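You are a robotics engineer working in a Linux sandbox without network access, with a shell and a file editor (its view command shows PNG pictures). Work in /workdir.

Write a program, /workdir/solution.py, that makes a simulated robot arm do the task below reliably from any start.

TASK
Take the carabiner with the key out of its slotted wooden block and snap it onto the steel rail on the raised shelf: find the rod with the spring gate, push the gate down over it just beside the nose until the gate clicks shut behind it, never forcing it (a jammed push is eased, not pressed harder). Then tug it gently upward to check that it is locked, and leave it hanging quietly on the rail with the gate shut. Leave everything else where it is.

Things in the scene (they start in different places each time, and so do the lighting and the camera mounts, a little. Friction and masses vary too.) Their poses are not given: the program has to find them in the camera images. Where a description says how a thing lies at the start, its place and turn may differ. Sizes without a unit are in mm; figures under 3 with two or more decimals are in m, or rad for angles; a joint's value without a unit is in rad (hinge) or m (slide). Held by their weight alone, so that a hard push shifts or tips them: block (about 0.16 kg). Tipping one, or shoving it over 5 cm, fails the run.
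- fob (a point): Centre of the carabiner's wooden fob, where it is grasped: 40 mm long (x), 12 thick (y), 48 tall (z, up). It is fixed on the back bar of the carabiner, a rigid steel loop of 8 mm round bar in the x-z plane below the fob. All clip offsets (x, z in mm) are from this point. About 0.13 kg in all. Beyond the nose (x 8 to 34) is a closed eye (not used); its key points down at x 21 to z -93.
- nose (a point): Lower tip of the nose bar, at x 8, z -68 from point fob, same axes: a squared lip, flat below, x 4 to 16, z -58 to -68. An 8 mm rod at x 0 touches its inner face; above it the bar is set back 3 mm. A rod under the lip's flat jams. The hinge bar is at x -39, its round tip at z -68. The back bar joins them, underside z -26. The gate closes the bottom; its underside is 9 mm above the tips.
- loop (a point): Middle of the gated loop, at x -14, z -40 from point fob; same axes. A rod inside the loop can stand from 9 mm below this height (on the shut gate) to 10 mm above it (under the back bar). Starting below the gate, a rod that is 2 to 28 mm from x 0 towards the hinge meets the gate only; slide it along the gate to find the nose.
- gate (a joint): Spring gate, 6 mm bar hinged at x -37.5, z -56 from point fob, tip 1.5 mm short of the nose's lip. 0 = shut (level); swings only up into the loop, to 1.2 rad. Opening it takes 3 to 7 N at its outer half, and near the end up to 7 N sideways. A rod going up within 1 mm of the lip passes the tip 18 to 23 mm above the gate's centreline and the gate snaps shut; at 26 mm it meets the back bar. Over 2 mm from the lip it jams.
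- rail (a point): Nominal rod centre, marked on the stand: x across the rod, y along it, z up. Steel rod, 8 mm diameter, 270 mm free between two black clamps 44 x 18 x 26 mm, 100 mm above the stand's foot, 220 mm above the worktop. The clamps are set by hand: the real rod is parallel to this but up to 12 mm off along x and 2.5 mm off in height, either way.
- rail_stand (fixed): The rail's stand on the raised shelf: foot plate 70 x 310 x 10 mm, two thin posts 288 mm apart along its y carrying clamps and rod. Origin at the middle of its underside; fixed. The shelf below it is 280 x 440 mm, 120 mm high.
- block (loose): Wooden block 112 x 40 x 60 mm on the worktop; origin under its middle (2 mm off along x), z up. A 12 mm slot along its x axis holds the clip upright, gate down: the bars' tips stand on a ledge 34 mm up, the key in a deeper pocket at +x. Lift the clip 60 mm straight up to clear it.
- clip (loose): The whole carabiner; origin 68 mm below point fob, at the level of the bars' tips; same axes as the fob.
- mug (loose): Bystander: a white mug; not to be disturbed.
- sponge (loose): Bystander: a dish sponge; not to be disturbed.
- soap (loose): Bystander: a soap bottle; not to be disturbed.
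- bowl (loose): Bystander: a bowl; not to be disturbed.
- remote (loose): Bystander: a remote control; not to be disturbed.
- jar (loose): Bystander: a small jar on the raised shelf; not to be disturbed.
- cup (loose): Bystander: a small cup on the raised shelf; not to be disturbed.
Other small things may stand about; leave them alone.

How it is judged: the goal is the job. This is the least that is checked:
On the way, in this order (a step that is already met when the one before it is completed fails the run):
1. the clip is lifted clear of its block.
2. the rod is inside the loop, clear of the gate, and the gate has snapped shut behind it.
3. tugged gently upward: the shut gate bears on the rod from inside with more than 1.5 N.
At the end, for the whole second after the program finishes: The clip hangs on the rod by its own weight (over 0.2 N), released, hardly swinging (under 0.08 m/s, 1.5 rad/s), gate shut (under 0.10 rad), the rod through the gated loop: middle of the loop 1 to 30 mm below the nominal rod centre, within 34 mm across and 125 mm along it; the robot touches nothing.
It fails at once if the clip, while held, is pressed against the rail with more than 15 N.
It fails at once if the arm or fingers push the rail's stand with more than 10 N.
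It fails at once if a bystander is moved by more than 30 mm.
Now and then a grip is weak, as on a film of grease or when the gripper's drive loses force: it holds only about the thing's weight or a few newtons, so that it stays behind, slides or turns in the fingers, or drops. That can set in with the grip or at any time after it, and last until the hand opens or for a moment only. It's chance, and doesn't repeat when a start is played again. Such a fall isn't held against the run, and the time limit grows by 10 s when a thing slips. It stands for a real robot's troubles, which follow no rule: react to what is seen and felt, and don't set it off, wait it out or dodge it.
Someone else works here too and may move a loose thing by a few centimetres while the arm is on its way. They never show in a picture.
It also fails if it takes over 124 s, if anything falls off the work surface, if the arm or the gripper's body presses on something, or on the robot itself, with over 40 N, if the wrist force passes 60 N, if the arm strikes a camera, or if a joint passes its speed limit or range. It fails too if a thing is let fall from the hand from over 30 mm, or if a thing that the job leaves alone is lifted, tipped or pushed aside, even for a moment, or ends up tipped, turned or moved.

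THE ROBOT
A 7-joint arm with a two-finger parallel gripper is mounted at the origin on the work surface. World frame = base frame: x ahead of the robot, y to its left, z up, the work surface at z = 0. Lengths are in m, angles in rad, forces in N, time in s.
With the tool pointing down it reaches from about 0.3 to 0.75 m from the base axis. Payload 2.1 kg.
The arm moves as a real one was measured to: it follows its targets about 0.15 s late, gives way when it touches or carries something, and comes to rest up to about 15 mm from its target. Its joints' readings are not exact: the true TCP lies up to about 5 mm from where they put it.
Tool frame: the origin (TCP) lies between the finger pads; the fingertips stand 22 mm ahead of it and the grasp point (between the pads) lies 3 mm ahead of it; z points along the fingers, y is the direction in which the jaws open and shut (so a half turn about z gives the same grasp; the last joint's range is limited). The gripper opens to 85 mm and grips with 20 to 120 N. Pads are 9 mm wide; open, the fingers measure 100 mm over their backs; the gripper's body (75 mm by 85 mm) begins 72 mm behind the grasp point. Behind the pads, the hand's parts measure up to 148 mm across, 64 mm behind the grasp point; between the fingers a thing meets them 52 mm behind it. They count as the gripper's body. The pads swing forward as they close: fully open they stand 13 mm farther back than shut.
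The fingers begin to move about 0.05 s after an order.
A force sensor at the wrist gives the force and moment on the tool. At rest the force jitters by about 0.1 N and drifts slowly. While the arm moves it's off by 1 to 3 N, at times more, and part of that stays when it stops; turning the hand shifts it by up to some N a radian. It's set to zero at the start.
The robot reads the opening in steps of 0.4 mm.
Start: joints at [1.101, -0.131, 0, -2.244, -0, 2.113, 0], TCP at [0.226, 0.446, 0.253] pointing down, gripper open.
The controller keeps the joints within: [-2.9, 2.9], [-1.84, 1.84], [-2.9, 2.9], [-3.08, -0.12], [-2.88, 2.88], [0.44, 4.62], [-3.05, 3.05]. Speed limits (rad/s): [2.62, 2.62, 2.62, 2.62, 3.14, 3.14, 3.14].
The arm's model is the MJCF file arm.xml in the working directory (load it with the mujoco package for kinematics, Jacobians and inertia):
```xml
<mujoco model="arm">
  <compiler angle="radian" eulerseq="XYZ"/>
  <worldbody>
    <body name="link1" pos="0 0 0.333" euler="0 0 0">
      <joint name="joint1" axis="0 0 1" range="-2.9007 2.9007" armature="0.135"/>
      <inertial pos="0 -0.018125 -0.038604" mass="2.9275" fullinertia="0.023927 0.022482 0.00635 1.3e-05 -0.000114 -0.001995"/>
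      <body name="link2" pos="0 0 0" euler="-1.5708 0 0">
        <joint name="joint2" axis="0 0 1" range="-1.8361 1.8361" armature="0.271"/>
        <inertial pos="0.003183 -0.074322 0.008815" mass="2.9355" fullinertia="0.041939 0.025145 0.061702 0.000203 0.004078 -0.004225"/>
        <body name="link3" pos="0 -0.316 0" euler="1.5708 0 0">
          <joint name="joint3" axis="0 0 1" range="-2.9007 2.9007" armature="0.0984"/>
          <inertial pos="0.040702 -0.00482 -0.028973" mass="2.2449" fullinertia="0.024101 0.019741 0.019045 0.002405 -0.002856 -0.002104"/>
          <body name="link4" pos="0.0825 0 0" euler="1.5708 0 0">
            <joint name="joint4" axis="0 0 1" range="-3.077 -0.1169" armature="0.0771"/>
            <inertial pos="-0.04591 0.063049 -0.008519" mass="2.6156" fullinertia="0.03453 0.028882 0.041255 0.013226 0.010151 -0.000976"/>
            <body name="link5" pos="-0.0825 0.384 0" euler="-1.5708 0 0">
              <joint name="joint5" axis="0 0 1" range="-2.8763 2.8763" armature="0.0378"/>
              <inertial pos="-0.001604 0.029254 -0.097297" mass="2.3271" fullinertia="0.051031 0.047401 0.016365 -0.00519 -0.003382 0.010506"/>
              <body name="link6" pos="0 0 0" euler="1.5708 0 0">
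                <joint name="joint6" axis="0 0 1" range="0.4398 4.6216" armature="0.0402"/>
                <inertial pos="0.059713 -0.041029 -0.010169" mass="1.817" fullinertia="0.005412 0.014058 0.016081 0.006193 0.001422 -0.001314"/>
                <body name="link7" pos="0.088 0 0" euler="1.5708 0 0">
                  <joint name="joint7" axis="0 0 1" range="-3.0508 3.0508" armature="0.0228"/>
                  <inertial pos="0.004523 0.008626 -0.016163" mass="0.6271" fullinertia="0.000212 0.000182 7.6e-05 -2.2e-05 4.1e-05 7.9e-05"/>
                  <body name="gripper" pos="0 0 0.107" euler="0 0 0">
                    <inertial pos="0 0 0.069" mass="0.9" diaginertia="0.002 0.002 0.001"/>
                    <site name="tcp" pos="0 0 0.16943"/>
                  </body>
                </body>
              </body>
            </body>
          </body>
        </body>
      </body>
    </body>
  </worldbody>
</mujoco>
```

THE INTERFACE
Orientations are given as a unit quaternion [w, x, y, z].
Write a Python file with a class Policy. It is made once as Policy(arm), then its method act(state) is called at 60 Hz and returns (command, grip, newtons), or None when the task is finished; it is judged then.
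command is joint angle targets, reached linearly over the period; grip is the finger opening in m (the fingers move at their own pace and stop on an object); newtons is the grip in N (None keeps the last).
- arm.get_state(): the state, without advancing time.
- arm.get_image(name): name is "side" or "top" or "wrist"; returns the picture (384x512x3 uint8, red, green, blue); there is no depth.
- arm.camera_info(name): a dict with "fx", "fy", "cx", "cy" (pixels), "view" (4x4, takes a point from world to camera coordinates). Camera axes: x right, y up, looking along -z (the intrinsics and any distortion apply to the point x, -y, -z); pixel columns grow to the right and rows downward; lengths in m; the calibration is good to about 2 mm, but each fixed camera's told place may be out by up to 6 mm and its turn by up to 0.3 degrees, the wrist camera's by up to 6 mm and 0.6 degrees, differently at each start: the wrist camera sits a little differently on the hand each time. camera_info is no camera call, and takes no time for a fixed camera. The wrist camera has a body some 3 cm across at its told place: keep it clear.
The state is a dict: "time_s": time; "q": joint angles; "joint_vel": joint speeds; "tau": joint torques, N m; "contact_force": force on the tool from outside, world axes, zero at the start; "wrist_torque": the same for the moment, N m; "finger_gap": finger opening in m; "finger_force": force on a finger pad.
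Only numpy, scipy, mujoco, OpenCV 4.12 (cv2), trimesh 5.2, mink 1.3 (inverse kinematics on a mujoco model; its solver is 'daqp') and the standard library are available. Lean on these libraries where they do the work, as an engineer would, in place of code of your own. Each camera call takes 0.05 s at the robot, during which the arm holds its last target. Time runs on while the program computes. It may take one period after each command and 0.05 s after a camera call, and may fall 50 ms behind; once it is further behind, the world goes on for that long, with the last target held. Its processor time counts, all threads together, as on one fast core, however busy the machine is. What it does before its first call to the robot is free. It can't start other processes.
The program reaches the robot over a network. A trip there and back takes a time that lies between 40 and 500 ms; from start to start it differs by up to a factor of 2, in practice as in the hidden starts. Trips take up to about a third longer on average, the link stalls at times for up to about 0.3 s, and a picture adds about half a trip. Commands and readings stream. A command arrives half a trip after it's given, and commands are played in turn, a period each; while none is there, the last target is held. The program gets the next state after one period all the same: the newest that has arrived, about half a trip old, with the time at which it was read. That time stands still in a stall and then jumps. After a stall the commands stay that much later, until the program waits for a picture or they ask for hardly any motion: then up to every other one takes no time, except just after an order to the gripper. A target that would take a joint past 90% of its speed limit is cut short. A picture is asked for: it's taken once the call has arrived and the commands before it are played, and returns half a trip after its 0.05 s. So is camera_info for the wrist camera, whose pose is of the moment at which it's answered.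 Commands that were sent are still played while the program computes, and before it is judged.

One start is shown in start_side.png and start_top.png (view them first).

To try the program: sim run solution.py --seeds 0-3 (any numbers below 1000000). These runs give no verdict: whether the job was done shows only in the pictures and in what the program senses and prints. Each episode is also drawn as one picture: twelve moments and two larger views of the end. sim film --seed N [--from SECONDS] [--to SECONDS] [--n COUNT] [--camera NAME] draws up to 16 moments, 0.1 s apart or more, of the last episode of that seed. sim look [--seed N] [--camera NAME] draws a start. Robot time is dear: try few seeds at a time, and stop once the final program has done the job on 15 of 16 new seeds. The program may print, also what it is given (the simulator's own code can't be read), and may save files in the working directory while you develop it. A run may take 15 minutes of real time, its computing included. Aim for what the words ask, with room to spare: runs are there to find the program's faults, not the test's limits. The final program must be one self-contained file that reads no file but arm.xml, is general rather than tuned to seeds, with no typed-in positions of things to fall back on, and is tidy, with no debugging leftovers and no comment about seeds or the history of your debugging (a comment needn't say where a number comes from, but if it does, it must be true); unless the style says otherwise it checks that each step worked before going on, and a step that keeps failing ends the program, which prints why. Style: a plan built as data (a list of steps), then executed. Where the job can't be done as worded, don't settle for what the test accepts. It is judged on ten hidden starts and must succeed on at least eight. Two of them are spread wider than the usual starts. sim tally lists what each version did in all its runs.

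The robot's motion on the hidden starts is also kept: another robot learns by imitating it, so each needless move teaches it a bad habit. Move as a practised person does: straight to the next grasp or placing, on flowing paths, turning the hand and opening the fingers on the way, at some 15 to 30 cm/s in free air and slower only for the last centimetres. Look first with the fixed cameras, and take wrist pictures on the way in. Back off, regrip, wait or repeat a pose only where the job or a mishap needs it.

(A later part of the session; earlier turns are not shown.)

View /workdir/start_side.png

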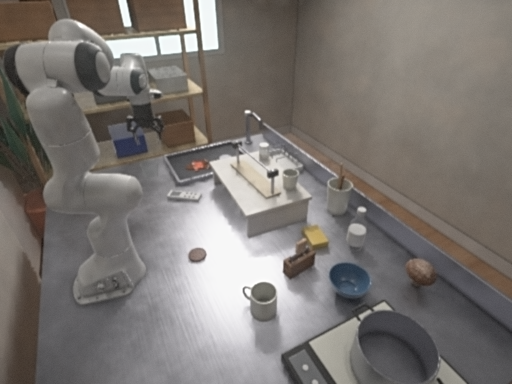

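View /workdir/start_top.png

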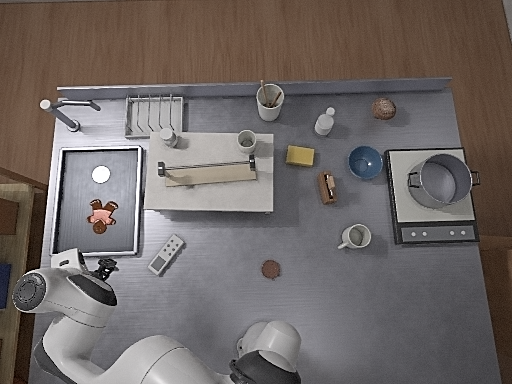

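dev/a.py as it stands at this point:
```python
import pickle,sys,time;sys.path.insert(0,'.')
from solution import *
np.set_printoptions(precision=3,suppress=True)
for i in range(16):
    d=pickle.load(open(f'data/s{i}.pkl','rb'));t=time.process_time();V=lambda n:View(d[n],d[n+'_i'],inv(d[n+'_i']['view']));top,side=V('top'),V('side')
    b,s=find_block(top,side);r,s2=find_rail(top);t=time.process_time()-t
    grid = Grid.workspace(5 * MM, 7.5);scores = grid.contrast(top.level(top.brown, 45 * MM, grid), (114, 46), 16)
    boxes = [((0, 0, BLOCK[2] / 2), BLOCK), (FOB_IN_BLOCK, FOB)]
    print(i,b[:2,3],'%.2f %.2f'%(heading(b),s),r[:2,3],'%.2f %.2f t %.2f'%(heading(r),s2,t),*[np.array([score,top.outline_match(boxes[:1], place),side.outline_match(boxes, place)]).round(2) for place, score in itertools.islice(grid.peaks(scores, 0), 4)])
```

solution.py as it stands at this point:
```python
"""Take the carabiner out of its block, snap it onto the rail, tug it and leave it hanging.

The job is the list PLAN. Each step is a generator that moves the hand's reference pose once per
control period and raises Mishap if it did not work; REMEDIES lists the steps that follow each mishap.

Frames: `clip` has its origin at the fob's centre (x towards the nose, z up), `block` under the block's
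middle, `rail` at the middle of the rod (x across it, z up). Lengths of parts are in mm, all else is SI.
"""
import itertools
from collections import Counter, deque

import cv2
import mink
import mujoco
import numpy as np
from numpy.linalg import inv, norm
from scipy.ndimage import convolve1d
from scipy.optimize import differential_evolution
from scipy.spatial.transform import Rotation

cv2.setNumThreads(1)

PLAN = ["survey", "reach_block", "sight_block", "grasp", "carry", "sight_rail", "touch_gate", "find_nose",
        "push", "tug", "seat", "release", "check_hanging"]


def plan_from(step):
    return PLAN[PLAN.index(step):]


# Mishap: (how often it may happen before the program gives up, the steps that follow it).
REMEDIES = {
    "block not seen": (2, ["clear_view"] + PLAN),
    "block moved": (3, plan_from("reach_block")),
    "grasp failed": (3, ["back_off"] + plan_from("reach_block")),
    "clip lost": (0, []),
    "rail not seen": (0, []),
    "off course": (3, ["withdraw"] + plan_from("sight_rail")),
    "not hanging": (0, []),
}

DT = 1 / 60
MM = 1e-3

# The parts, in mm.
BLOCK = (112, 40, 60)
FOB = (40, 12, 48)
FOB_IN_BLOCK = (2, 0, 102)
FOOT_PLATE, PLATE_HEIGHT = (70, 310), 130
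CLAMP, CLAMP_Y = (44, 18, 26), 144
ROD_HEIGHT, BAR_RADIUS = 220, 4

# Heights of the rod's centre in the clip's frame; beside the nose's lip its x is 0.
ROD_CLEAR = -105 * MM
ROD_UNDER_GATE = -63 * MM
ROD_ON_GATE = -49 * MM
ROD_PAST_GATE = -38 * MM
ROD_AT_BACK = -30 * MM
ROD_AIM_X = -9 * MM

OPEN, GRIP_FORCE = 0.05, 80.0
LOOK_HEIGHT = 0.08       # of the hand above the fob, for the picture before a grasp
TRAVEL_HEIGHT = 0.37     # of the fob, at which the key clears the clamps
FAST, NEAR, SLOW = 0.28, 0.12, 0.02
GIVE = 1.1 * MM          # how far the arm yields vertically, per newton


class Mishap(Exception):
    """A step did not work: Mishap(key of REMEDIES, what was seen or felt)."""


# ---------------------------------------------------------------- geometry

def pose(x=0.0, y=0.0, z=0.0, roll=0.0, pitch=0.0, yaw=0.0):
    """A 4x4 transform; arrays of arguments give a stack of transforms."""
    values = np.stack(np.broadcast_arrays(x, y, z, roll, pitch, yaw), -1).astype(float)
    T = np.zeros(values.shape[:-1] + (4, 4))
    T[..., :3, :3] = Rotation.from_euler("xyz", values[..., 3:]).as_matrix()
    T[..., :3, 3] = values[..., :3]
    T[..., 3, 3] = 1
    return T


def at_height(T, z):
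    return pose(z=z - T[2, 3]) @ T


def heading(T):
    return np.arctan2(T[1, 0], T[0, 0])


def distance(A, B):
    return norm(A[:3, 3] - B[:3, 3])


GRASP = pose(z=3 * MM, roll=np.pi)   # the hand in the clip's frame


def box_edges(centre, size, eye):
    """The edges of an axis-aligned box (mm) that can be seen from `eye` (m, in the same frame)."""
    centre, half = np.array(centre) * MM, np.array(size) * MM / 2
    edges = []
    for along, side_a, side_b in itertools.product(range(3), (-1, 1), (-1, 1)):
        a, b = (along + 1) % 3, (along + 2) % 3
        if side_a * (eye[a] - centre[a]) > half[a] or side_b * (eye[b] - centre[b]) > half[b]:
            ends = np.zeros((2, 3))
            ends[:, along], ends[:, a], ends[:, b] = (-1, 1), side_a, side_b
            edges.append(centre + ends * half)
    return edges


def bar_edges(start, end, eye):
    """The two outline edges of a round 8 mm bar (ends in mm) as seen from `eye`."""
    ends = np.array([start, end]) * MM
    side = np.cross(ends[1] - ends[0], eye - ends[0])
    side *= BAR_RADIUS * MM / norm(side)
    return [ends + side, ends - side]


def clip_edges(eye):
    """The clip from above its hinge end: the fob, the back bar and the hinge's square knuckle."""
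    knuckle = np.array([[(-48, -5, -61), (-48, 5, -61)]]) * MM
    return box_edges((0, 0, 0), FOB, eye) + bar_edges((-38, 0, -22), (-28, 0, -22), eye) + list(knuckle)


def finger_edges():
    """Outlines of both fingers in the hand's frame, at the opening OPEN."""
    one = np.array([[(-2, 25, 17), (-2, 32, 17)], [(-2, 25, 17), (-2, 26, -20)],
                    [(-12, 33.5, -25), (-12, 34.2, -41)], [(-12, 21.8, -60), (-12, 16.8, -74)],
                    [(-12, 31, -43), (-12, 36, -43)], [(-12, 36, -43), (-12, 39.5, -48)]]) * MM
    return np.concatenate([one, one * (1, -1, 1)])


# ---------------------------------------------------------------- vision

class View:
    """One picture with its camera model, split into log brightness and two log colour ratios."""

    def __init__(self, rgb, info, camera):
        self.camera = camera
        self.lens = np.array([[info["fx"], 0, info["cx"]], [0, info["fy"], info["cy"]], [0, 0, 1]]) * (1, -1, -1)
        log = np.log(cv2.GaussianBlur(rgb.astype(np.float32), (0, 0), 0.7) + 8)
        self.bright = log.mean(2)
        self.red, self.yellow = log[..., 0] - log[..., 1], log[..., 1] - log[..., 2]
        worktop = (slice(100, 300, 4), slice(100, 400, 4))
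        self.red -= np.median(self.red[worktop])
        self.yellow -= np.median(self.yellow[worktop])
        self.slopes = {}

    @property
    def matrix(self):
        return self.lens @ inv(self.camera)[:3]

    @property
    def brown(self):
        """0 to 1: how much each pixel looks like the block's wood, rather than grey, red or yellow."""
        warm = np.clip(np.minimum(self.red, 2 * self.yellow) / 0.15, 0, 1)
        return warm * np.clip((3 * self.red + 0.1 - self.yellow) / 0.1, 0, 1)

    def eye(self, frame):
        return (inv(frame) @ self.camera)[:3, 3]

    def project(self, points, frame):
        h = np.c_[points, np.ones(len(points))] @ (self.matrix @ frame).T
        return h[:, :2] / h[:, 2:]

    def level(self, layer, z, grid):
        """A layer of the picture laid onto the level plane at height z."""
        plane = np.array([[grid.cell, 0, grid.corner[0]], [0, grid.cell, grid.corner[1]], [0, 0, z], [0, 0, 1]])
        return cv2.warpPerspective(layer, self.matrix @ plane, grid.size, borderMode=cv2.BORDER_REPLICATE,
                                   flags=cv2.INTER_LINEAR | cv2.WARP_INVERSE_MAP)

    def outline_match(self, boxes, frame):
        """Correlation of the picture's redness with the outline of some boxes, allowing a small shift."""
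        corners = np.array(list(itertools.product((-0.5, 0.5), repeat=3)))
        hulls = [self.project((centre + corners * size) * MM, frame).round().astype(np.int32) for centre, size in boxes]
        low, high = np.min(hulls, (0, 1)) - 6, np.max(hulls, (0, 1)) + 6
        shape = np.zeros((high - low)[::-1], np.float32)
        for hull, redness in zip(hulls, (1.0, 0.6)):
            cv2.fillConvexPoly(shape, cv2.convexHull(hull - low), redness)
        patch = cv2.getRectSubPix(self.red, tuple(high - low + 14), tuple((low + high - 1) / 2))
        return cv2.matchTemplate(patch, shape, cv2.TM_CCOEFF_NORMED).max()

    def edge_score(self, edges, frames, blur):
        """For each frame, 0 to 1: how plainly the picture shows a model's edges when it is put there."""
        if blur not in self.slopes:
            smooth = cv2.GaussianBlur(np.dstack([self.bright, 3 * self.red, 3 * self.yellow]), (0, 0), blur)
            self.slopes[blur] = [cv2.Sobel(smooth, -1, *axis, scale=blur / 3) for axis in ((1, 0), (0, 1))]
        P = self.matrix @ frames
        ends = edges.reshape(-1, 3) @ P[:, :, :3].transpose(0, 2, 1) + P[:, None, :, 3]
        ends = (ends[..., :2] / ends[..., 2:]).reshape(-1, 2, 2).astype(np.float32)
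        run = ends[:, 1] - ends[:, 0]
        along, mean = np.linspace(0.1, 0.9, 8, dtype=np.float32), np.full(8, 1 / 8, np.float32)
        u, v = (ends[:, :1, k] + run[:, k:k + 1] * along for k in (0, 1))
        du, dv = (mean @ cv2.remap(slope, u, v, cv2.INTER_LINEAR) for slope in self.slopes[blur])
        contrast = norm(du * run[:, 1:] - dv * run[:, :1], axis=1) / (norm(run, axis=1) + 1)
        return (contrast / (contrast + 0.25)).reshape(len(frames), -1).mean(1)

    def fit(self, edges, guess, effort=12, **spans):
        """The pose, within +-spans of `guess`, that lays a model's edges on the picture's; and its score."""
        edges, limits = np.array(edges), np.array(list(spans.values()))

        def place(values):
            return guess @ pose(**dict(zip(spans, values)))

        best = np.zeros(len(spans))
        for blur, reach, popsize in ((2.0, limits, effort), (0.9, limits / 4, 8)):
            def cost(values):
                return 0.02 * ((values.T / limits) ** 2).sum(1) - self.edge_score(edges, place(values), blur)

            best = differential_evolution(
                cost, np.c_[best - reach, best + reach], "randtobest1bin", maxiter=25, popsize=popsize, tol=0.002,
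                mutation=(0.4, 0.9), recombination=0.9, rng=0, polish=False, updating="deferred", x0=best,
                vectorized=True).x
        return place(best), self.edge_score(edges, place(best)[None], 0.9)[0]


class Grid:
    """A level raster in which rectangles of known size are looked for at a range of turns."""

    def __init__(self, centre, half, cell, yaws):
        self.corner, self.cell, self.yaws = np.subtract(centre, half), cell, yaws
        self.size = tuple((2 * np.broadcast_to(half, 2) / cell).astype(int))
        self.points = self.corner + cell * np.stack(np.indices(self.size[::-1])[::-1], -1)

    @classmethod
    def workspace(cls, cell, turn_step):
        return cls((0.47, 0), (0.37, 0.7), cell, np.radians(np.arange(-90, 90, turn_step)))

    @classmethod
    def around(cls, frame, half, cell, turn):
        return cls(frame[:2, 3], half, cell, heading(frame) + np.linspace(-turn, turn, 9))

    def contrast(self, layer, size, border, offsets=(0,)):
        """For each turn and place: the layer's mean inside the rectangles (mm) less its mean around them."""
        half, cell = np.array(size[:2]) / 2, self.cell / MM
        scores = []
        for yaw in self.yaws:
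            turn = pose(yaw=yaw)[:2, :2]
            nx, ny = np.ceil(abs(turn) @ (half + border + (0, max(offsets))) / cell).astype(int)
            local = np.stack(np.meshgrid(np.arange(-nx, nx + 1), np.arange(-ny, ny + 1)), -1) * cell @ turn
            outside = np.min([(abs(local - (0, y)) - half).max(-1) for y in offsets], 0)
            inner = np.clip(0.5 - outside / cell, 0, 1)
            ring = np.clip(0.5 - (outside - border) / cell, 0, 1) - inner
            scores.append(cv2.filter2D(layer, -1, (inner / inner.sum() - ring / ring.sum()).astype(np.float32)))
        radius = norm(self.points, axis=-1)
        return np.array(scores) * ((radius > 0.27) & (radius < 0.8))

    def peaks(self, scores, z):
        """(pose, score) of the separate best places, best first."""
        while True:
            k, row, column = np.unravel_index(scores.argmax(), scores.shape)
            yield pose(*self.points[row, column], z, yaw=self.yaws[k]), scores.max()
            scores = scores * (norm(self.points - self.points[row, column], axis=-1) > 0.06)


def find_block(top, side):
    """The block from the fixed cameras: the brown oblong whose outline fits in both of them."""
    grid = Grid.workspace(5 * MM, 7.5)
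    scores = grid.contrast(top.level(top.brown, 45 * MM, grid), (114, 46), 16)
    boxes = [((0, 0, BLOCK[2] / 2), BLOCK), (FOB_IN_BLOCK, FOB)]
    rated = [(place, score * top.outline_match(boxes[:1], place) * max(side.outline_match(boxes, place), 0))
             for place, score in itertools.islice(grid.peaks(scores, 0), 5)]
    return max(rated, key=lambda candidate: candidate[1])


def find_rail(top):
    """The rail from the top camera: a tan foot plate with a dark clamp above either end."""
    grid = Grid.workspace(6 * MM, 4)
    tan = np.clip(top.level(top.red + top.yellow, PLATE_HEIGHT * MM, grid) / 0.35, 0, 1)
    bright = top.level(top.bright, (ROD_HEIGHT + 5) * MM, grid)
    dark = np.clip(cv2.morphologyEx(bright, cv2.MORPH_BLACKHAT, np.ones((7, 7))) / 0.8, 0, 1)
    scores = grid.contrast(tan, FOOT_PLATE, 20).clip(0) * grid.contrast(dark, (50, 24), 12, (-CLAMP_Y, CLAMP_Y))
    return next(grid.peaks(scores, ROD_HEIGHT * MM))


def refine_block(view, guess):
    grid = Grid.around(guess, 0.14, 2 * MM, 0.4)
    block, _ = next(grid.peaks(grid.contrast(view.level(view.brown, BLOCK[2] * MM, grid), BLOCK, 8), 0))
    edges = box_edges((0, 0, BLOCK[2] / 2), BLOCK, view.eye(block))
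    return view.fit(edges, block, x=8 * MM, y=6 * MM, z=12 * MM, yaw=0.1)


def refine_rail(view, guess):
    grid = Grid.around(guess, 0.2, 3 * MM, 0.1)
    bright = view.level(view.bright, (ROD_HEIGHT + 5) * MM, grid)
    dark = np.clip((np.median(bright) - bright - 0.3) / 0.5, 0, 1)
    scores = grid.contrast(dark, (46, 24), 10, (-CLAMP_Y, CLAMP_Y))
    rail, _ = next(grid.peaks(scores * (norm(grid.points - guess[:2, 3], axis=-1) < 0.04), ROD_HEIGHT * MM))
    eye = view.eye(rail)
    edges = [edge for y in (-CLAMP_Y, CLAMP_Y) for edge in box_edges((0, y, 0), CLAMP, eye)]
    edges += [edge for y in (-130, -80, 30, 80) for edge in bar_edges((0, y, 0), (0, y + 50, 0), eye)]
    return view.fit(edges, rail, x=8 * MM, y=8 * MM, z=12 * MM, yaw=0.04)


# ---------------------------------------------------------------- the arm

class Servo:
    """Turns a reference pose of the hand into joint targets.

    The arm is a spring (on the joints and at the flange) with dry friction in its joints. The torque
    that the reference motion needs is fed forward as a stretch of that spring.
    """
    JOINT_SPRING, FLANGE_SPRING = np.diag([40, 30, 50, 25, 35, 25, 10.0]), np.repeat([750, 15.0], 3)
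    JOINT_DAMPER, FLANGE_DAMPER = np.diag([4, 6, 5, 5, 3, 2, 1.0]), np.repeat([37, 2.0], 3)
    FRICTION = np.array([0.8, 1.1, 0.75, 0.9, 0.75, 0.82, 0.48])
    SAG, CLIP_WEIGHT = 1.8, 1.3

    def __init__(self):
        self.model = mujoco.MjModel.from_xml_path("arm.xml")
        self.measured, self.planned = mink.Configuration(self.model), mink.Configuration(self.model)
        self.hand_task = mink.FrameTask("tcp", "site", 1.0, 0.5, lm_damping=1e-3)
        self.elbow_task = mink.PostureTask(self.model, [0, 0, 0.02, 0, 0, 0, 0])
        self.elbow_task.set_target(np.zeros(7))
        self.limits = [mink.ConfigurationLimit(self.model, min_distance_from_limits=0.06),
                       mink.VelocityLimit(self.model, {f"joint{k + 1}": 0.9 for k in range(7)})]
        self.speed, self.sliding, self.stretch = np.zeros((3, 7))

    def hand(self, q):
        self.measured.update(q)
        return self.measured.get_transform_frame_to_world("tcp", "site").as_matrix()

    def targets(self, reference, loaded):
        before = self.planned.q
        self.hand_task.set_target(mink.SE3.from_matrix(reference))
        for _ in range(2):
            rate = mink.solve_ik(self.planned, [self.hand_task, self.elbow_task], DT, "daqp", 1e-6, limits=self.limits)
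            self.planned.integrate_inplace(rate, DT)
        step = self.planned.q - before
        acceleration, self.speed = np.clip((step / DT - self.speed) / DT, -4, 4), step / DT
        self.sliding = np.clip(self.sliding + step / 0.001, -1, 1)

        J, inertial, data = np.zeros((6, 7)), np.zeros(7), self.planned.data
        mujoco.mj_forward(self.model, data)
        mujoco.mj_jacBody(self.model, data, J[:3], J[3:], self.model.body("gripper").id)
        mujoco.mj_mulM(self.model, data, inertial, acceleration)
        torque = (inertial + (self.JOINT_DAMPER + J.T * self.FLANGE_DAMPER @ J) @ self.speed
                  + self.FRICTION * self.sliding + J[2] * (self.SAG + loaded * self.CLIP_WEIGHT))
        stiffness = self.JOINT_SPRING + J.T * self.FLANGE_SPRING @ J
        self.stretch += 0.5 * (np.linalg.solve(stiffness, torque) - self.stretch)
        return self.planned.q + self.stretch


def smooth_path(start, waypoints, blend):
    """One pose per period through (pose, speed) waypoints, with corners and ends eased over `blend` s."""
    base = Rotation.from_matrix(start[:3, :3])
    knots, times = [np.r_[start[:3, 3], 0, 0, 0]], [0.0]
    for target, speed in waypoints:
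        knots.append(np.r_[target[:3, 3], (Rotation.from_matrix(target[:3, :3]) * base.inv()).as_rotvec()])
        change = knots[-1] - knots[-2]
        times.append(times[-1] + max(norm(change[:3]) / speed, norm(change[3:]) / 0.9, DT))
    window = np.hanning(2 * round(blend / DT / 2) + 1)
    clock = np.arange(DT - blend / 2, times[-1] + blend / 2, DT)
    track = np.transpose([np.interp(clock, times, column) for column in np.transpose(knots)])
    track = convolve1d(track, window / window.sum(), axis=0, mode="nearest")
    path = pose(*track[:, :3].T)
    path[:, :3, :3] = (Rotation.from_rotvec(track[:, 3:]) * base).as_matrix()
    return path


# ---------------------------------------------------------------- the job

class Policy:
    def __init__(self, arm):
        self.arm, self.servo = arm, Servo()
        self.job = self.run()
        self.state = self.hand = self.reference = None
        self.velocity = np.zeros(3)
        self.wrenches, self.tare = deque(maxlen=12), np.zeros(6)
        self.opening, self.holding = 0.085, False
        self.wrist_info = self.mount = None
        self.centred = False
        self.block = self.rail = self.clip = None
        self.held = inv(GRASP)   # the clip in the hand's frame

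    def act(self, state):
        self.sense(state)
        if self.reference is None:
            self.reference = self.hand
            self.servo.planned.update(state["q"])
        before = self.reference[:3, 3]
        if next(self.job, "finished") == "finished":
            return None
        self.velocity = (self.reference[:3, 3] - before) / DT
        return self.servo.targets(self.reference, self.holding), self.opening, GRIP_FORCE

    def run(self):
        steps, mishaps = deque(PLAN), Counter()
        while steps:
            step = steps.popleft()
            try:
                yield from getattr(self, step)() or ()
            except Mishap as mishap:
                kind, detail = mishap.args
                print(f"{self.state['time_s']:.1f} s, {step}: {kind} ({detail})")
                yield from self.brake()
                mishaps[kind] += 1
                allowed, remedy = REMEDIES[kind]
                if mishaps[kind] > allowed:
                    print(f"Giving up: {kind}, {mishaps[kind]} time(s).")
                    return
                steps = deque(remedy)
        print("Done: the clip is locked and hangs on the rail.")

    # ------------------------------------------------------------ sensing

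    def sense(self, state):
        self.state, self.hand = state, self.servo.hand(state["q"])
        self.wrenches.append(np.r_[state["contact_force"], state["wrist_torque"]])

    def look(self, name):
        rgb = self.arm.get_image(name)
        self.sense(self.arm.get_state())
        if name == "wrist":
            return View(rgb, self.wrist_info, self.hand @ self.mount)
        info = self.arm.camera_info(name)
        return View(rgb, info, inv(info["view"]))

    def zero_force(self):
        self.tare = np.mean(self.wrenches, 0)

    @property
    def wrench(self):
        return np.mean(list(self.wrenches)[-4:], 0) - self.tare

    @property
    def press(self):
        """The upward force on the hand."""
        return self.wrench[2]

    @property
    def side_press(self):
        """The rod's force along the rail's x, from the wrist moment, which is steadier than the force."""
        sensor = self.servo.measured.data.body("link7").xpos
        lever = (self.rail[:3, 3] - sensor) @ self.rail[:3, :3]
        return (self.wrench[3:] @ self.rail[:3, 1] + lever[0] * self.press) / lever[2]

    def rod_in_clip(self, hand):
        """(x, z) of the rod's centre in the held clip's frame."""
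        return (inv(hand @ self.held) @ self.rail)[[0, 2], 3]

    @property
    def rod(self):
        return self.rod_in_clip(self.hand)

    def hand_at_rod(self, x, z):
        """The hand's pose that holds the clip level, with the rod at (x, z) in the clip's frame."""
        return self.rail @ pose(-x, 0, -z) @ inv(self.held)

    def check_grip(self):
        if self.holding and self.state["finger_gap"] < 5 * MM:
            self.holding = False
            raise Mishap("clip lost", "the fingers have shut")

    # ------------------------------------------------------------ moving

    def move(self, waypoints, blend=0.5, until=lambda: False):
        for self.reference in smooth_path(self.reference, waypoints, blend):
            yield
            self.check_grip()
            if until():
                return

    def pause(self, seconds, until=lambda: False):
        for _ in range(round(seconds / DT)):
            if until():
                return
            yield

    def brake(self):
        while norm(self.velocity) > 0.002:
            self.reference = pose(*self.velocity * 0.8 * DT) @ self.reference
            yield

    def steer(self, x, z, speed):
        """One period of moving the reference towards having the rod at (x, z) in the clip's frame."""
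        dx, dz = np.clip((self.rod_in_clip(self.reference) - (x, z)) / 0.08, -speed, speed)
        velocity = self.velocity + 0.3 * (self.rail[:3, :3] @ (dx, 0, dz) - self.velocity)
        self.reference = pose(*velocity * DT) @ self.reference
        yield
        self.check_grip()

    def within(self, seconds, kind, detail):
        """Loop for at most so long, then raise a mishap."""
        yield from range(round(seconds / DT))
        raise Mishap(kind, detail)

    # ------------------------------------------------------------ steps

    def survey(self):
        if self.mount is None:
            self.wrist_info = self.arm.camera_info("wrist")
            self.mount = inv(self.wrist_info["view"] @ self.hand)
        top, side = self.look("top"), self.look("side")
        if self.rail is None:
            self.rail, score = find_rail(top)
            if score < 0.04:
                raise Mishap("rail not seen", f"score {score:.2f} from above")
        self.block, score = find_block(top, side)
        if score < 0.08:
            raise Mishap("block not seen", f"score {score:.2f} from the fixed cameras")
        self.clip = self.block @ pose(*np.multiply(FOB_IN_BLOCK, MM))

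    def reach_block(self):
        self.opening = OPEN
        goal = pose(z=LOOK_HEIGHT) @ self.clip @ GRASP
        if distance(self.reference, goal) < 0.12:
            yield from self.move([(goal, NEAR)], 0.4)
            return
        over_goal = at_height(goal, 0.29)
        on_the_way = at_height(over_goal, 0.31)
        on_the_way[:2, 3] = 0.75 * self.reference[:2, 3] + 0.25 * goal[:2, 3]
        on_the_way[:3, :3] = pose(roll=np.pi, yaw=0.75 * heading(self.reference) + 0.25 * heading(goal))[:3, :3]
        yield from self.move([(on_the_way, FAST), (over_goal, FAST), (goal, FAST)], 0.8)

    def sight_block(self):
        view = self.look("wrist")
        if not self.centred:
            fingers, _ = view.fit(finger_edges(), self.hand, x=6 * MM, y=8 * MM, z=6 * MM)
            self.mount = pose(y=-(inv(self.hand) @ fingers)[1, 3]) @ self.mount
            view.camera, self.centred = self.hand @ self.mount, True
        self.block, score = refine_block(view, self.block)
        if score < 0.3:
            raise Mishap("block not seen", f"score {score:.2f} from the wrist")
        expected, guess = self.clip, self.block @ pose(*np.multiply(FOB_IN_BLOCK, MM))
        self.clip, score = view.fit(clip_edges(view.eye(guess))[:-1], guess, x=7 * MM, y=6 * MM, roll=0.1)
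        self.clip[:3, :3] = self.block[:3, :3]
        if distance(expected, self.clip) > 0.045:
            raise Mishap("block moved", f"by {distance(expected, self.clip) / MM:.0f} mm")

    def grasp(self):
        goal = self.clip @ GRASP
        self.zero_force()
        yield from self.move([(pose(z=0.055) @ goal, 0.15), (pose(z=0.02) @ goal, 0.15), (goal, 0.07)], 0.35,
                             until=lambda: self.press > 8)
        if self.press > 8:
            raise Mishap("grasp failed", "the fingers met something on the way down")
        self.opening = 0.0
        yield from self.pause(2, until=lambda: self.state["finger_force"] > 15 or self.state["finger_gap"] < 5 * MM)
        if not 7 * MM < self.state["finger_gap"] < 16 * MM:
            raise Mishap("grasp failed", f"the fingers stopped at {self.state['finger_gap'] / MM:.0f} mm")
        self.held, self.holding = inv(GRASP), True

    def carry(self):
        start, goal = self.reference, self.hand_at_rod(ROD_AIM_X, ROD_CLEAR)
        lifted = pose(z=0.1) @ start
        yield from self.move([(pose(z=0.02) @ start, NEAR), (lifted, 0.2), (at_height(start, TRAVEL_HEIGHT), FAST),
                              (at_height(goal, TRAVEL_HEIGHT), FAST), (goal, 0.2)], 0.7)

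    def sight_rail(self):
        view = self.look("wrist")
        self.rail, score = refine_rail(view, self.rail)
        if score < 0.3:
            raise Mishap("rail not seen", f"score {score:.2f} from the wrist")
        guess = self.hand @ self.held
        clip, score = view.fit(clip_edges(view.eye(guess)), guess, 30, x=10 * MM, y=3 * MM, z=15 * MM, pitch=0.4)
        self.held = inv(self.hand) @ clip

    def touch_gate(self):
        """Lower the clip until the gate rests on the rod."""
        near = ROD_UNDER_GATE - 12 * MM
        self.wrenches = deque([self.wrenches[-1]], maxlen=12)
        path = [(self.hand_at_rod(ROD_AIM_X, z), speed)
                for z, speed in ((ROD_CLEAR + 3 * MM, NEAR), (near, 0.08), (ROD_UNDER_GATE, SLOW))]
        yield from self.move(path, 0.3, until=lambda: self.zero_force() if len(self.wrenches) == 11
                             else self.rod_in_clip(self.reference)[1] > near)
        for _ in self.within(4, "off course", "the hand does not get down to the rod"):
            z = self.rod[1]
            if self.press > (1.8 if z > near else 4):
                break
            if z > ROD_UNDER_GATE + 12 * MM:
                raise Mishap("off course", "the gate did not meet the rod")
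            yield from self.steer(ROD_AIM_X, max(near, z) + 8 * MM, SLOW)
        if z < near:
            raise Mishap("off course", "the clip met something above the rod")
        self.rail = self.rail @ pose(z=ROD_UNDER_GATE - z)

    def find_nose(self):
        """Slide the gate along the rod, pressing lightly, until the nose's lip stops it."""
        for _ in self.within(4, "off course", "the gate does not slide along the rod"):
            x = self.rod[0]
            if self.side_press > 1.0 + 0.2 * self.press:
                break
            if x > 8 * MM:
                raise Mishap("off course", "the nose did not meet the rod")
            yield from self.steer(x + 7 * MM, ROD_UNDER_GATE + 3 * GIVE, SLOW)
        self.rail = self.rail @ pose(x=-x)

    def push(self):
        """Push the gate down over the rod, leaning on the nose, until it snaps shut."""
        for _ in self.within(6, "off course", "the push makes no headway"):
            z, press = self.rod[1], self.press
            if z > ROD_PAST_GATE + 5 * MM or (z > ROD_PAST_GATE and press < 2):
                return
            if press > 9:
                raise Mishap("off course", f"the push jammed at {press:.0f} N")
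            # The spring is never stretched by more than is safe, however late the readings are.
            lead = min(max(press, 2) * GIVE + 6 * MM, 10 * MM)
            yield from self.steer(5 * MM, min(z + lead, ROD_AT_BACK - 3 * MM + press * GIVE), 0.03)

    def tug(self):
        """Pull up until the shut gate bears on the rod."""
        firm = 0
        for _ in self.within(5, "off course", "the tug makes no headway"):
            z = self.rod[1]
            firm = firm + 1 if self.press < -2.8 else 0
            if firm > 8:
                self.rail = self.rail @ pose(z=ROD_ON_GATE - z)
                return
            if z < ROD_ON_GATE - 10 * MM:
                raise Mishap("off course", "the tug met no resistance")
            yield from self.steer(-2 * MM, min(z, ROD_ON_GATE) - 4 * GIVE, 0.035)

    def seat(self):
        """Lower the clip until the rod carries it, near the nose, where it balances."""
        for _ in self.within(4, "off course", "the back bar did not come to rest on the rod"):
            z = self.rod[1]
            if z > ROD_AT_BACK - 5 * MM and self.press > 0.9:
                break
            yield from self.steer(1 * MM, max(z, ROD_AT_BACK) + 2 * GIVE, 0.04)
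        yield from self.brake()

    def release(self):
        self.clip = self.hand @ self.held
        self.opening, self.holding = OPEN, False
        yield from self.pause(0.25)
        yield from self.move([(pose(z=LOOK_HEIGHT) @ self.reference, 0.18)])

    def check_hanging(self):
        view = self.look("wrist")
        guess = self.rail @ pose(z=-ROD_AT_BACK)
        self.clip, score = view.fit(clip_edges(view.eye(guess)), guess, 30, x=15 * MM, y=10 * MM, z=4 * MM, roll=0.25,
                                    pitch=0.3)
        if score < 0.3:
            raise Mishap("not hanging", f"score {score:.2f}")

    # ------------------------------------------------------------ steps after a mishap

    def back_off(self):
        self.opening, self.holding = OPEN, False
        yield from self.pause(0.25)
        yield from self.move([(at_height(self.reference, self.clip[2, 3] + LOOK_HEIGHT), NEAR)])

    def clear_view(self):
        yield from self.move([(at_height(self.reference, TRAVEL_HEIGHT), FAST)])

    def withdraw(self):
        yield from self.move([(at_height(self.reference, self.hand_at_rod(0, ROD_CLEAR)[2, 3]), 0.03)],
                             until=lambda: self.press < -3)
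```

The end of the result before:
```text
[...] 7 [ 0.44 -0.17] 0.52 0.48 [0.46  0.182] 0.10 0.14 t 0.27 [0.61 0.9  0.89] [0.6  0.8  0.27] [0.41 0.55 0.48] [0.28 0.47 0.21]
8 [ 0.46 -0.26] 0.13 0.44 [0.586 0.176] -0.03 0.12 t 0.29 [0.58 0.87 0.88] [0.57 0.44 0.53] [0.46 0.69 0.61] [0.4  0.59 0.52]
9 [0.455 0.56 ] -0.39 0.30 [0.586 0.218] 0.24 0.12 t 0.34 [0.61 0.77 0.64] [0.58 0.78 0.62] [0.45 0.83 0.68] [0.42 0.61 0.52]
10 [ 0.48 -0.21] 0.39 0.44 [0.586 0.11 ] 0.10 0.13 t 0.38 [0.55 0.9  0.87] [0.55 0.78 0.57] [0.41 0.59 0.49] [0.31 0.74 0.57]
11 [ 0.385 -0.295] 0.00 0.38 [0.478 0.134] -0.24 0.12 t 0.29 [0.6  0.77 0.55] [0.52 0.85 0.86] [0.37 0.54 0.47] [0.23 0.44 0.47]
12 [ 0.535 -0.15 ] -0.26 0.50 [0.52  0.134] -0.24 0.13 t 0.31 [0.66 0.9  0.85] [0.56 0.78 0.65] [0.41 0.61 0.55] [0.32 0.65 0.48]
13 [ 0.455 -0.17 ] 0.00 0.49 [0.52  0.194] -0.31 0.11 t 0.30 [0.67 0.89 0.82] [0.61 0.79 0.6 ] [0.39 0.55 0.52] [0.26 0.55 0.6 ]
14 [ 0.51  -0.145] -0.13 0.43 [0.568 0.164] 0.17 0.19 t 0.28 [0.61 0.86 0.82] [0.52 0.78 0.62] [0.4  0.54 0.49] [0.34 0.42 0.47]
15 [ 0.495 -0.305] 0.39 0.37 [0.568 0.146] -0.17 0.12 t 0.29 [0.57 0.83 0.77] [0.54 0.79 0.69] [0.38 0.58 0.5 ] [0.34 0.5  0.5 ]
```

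```bash
cd /workdir; python - <<'E'
s=open('solution.py').read()
a=s.index('    def outline_match');b=s.index('    def edge_score')
s=s[:a]+'''    def likeness(self, boxes, frame):
        """Correlation of the picture's redness with (centre, size, redness) boxes, allowing a small shift."""
        corners = np.array(list(itertools.product((-0.5, 0.5), repeat=3)))
        outlines = np.array([self.project((centre + corners * size) * MM, frame) for centre, size, _ in boxes])
        low, high = outlines.min((0, 1)).astype(int) - 6, outlines.max((0, 1)).astype(int) + 6
        drawn = np.zeros((high - low)[::-1] * 4, np.float32)
        for outline, (_, _, redness) in zip(outlines, boxes):
            cv2.fillConvexPoly(drawn, cv2.convexHull(((outline - low) * 4).astype(np.int32)), redness)
        drawn = cv2.resize(drawn, tuple(high - low), interpolation=cv2.INTER_AREA)
        patch = cv2.getRectSubPix(self.red, tuple(high - low + 14), tuple((low + high - 1) / 2))
        return max(cv2.matchTemplate(patch, drawn, cv2.TM_CCOEFF_NORMED).max(), 0)

'''+s[b:]
a=s.index('    boxes = [((0, 0, BLOCK');b=s.index('def find_rail')
s=s[:a]+'''    boxes = [((0, 0, BLOCK[2] / 2), BLOCK, 1.0), ((0, 0, 70), (81, 8, 26), 0.2), (FOB_IN_BLOCK, FOB, 0.5)]
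    rated = [(place, top.likeness(boxes, place) * side.likeness(boxes, place))
             for place, _ in itertools.islice(grid.peaks(scores, 0), 5)]
    return max(rated, key=lambda candidate: candidate[1])


'''+s[b:]
s=s.replace('if score < 0.08:','if score < 0.4:')
s=s.replace('''        return warm * np.clip((3 * self.red + 0.1 - self.yellow) / 0.1, 0, 1)''','''        return warm * np.clip(np.minimum(3 * self.red + 0.1 - self.yellow, 0.7 - self.red) / 0.1, 0, 1)''')
open('solution.py','w').write(s)
E
sed -i 's/boxes = \[.*/boxes = [((0, 0, BLOCK[2] \/ 2), BLOCK, 1.0), ((0, 0, 70), (81, 8, 26), 0.2), (FOB_IN_BLOCK, FOB, 0.5)]/; s/outline_match(boxes\[:1\]/likeness(boxes/; s/outline_match/likeness/' dev/a.py; python dev/a.py
```

```text
0 [ 0.47  -0.115] -0.13 0.80 [0.568 0.188] 0.03 0.13 t 0.45 [0.68 0.91 0.88] [0.51 0.48 0.47] [0.45 0.64 0.6 ] [0.41 0.5  0.56]
1 [ 0.52  -0.205] -0.26 0.75 [0.562 0.11 ] 0.03 0.15 t 0.42 [0.66 0.88 0.85] [0.57 0.5  0.57] [0.49 0.67 0.71] [0.37 0.5  0.61]
2 [ 0.445 -0.205] -0.39 0.79 [0.472 0.086] -0.31 0.15 t 0.34 [0.61 0.9  0.87] [0.58 0.71 0.6 ] [0.42 0.52 0.57] [0.29 0.58 0.43]
3 [ 0.56  -0.225] -0.26 0.71 [0.496 0.146] -0.17 0.12 t 0.32 [0.55 0.73 0.42] [0.54 0.87 0.82] [0.41 0.56 0.55] [0.3  0.63 0.44]
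4 [ 0.5 -0.2] 0.13 0.75 [0.592 0.152] -0.24 0.15 t 0.31 [0.59 0.85 0.88] [0.54 0.74 0.55] [0.4  0.51 0.55] [0.3  0.65 0.58]
5 [ 0.485 -0.275] -0.39 0.69 [0.544 0.11 ] -0.24 0.14 t 0.30 [0.58 0.85 0.81] [0.55 0.47 0.56] [0.46 0.65 0.69] [0.41 0.52 0.59]
6 [ 0.355 -0.28 ] 0.00 0.77 [0.514 0.176] -0.10 0.15 t 0.31 [0.61 0.88 0.88] [0.6  0.52 0.2 ] [0.47 0.4  0.26] [0.4  0.53 0.58]
7 [ 0.44 -0.17] 0.52 0.79 [0.46  0.182] 0.10 0.14 t 0.32 [0.61 0.89 0.9 ] [0.57 0.73 0.21] [0.41 0.5  0.56] [0.26 0.47 0.15]
8 [ 0.46 -0.26] 0.13 0.77 [0.586 0.176] -0.03 0.12 t 0.32 [0.58 0.87 0.88] [0.5  0.46 0.55] [0.48 0.63 0.63] [0.4  0.52 0.6 ]
9 [ 0.63 -0.15] 1.44 0.50 [0.586 0.218] 0.24 0.12 t 0.33 [0.61 0.72 0.69] [0.58 0.76 0.61] [0.45 0.75 0.67] [0.42 0.57 0.59]
10 [ 0.48 -0.21] 0.39 0.78 [0.586 0.11 ] 0.10 0.13 t 0.31 [0.55 0.89 0.87] [0.55 0.72 0.59] [0.41 0.53 0.57] [0.31 0.64 0.59]
11 [ 0.385 -0.295] 0.00 0.75 [0.478 0.134] -0.24 0.12 t 0.32 [0.6  0.74 0.6 ] [0.52 0.86 0.87] [0.37 0.5  0.55] [0.23 0.42 0.44]
12 [ 0.535 -0.15 ] -0.26 0.79 [0.52  0.134] -0.24 0.13 t 0.30 [0.66 0.91 0.87] [0.57 0.49 0.59] [0.47 0.38 0.57] [0.41 0.55 0.61]
13 [ 0.455 -0.17 ] 0.00 0.77 [0.52  0.194] -0.31 0.11 t 0.29 [0.67 0.9  0.85] [0.61 0.73 0.59] [0.39 0.46 0.59] [0.26 0.51 0.61]
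14 [ 0.51  -0.145] -0.13 0.73 [0.568 0.164] 0.17 0.19 t 0.29 [0.61 0.86 0.85] [0.52 0.59 0.65] [0.4  0.47 0.57] [0.31 0.53 0.56]
15 [ 0.495 -0.305] 0.39 0.63 [0.568 0.146] -0.17 0.12 t 0.30 [0.57 0.8  0.78] [0.54 0.72 0.7 ] [0.38 0.51 0.59] [0.34 0.49 0.52]
```

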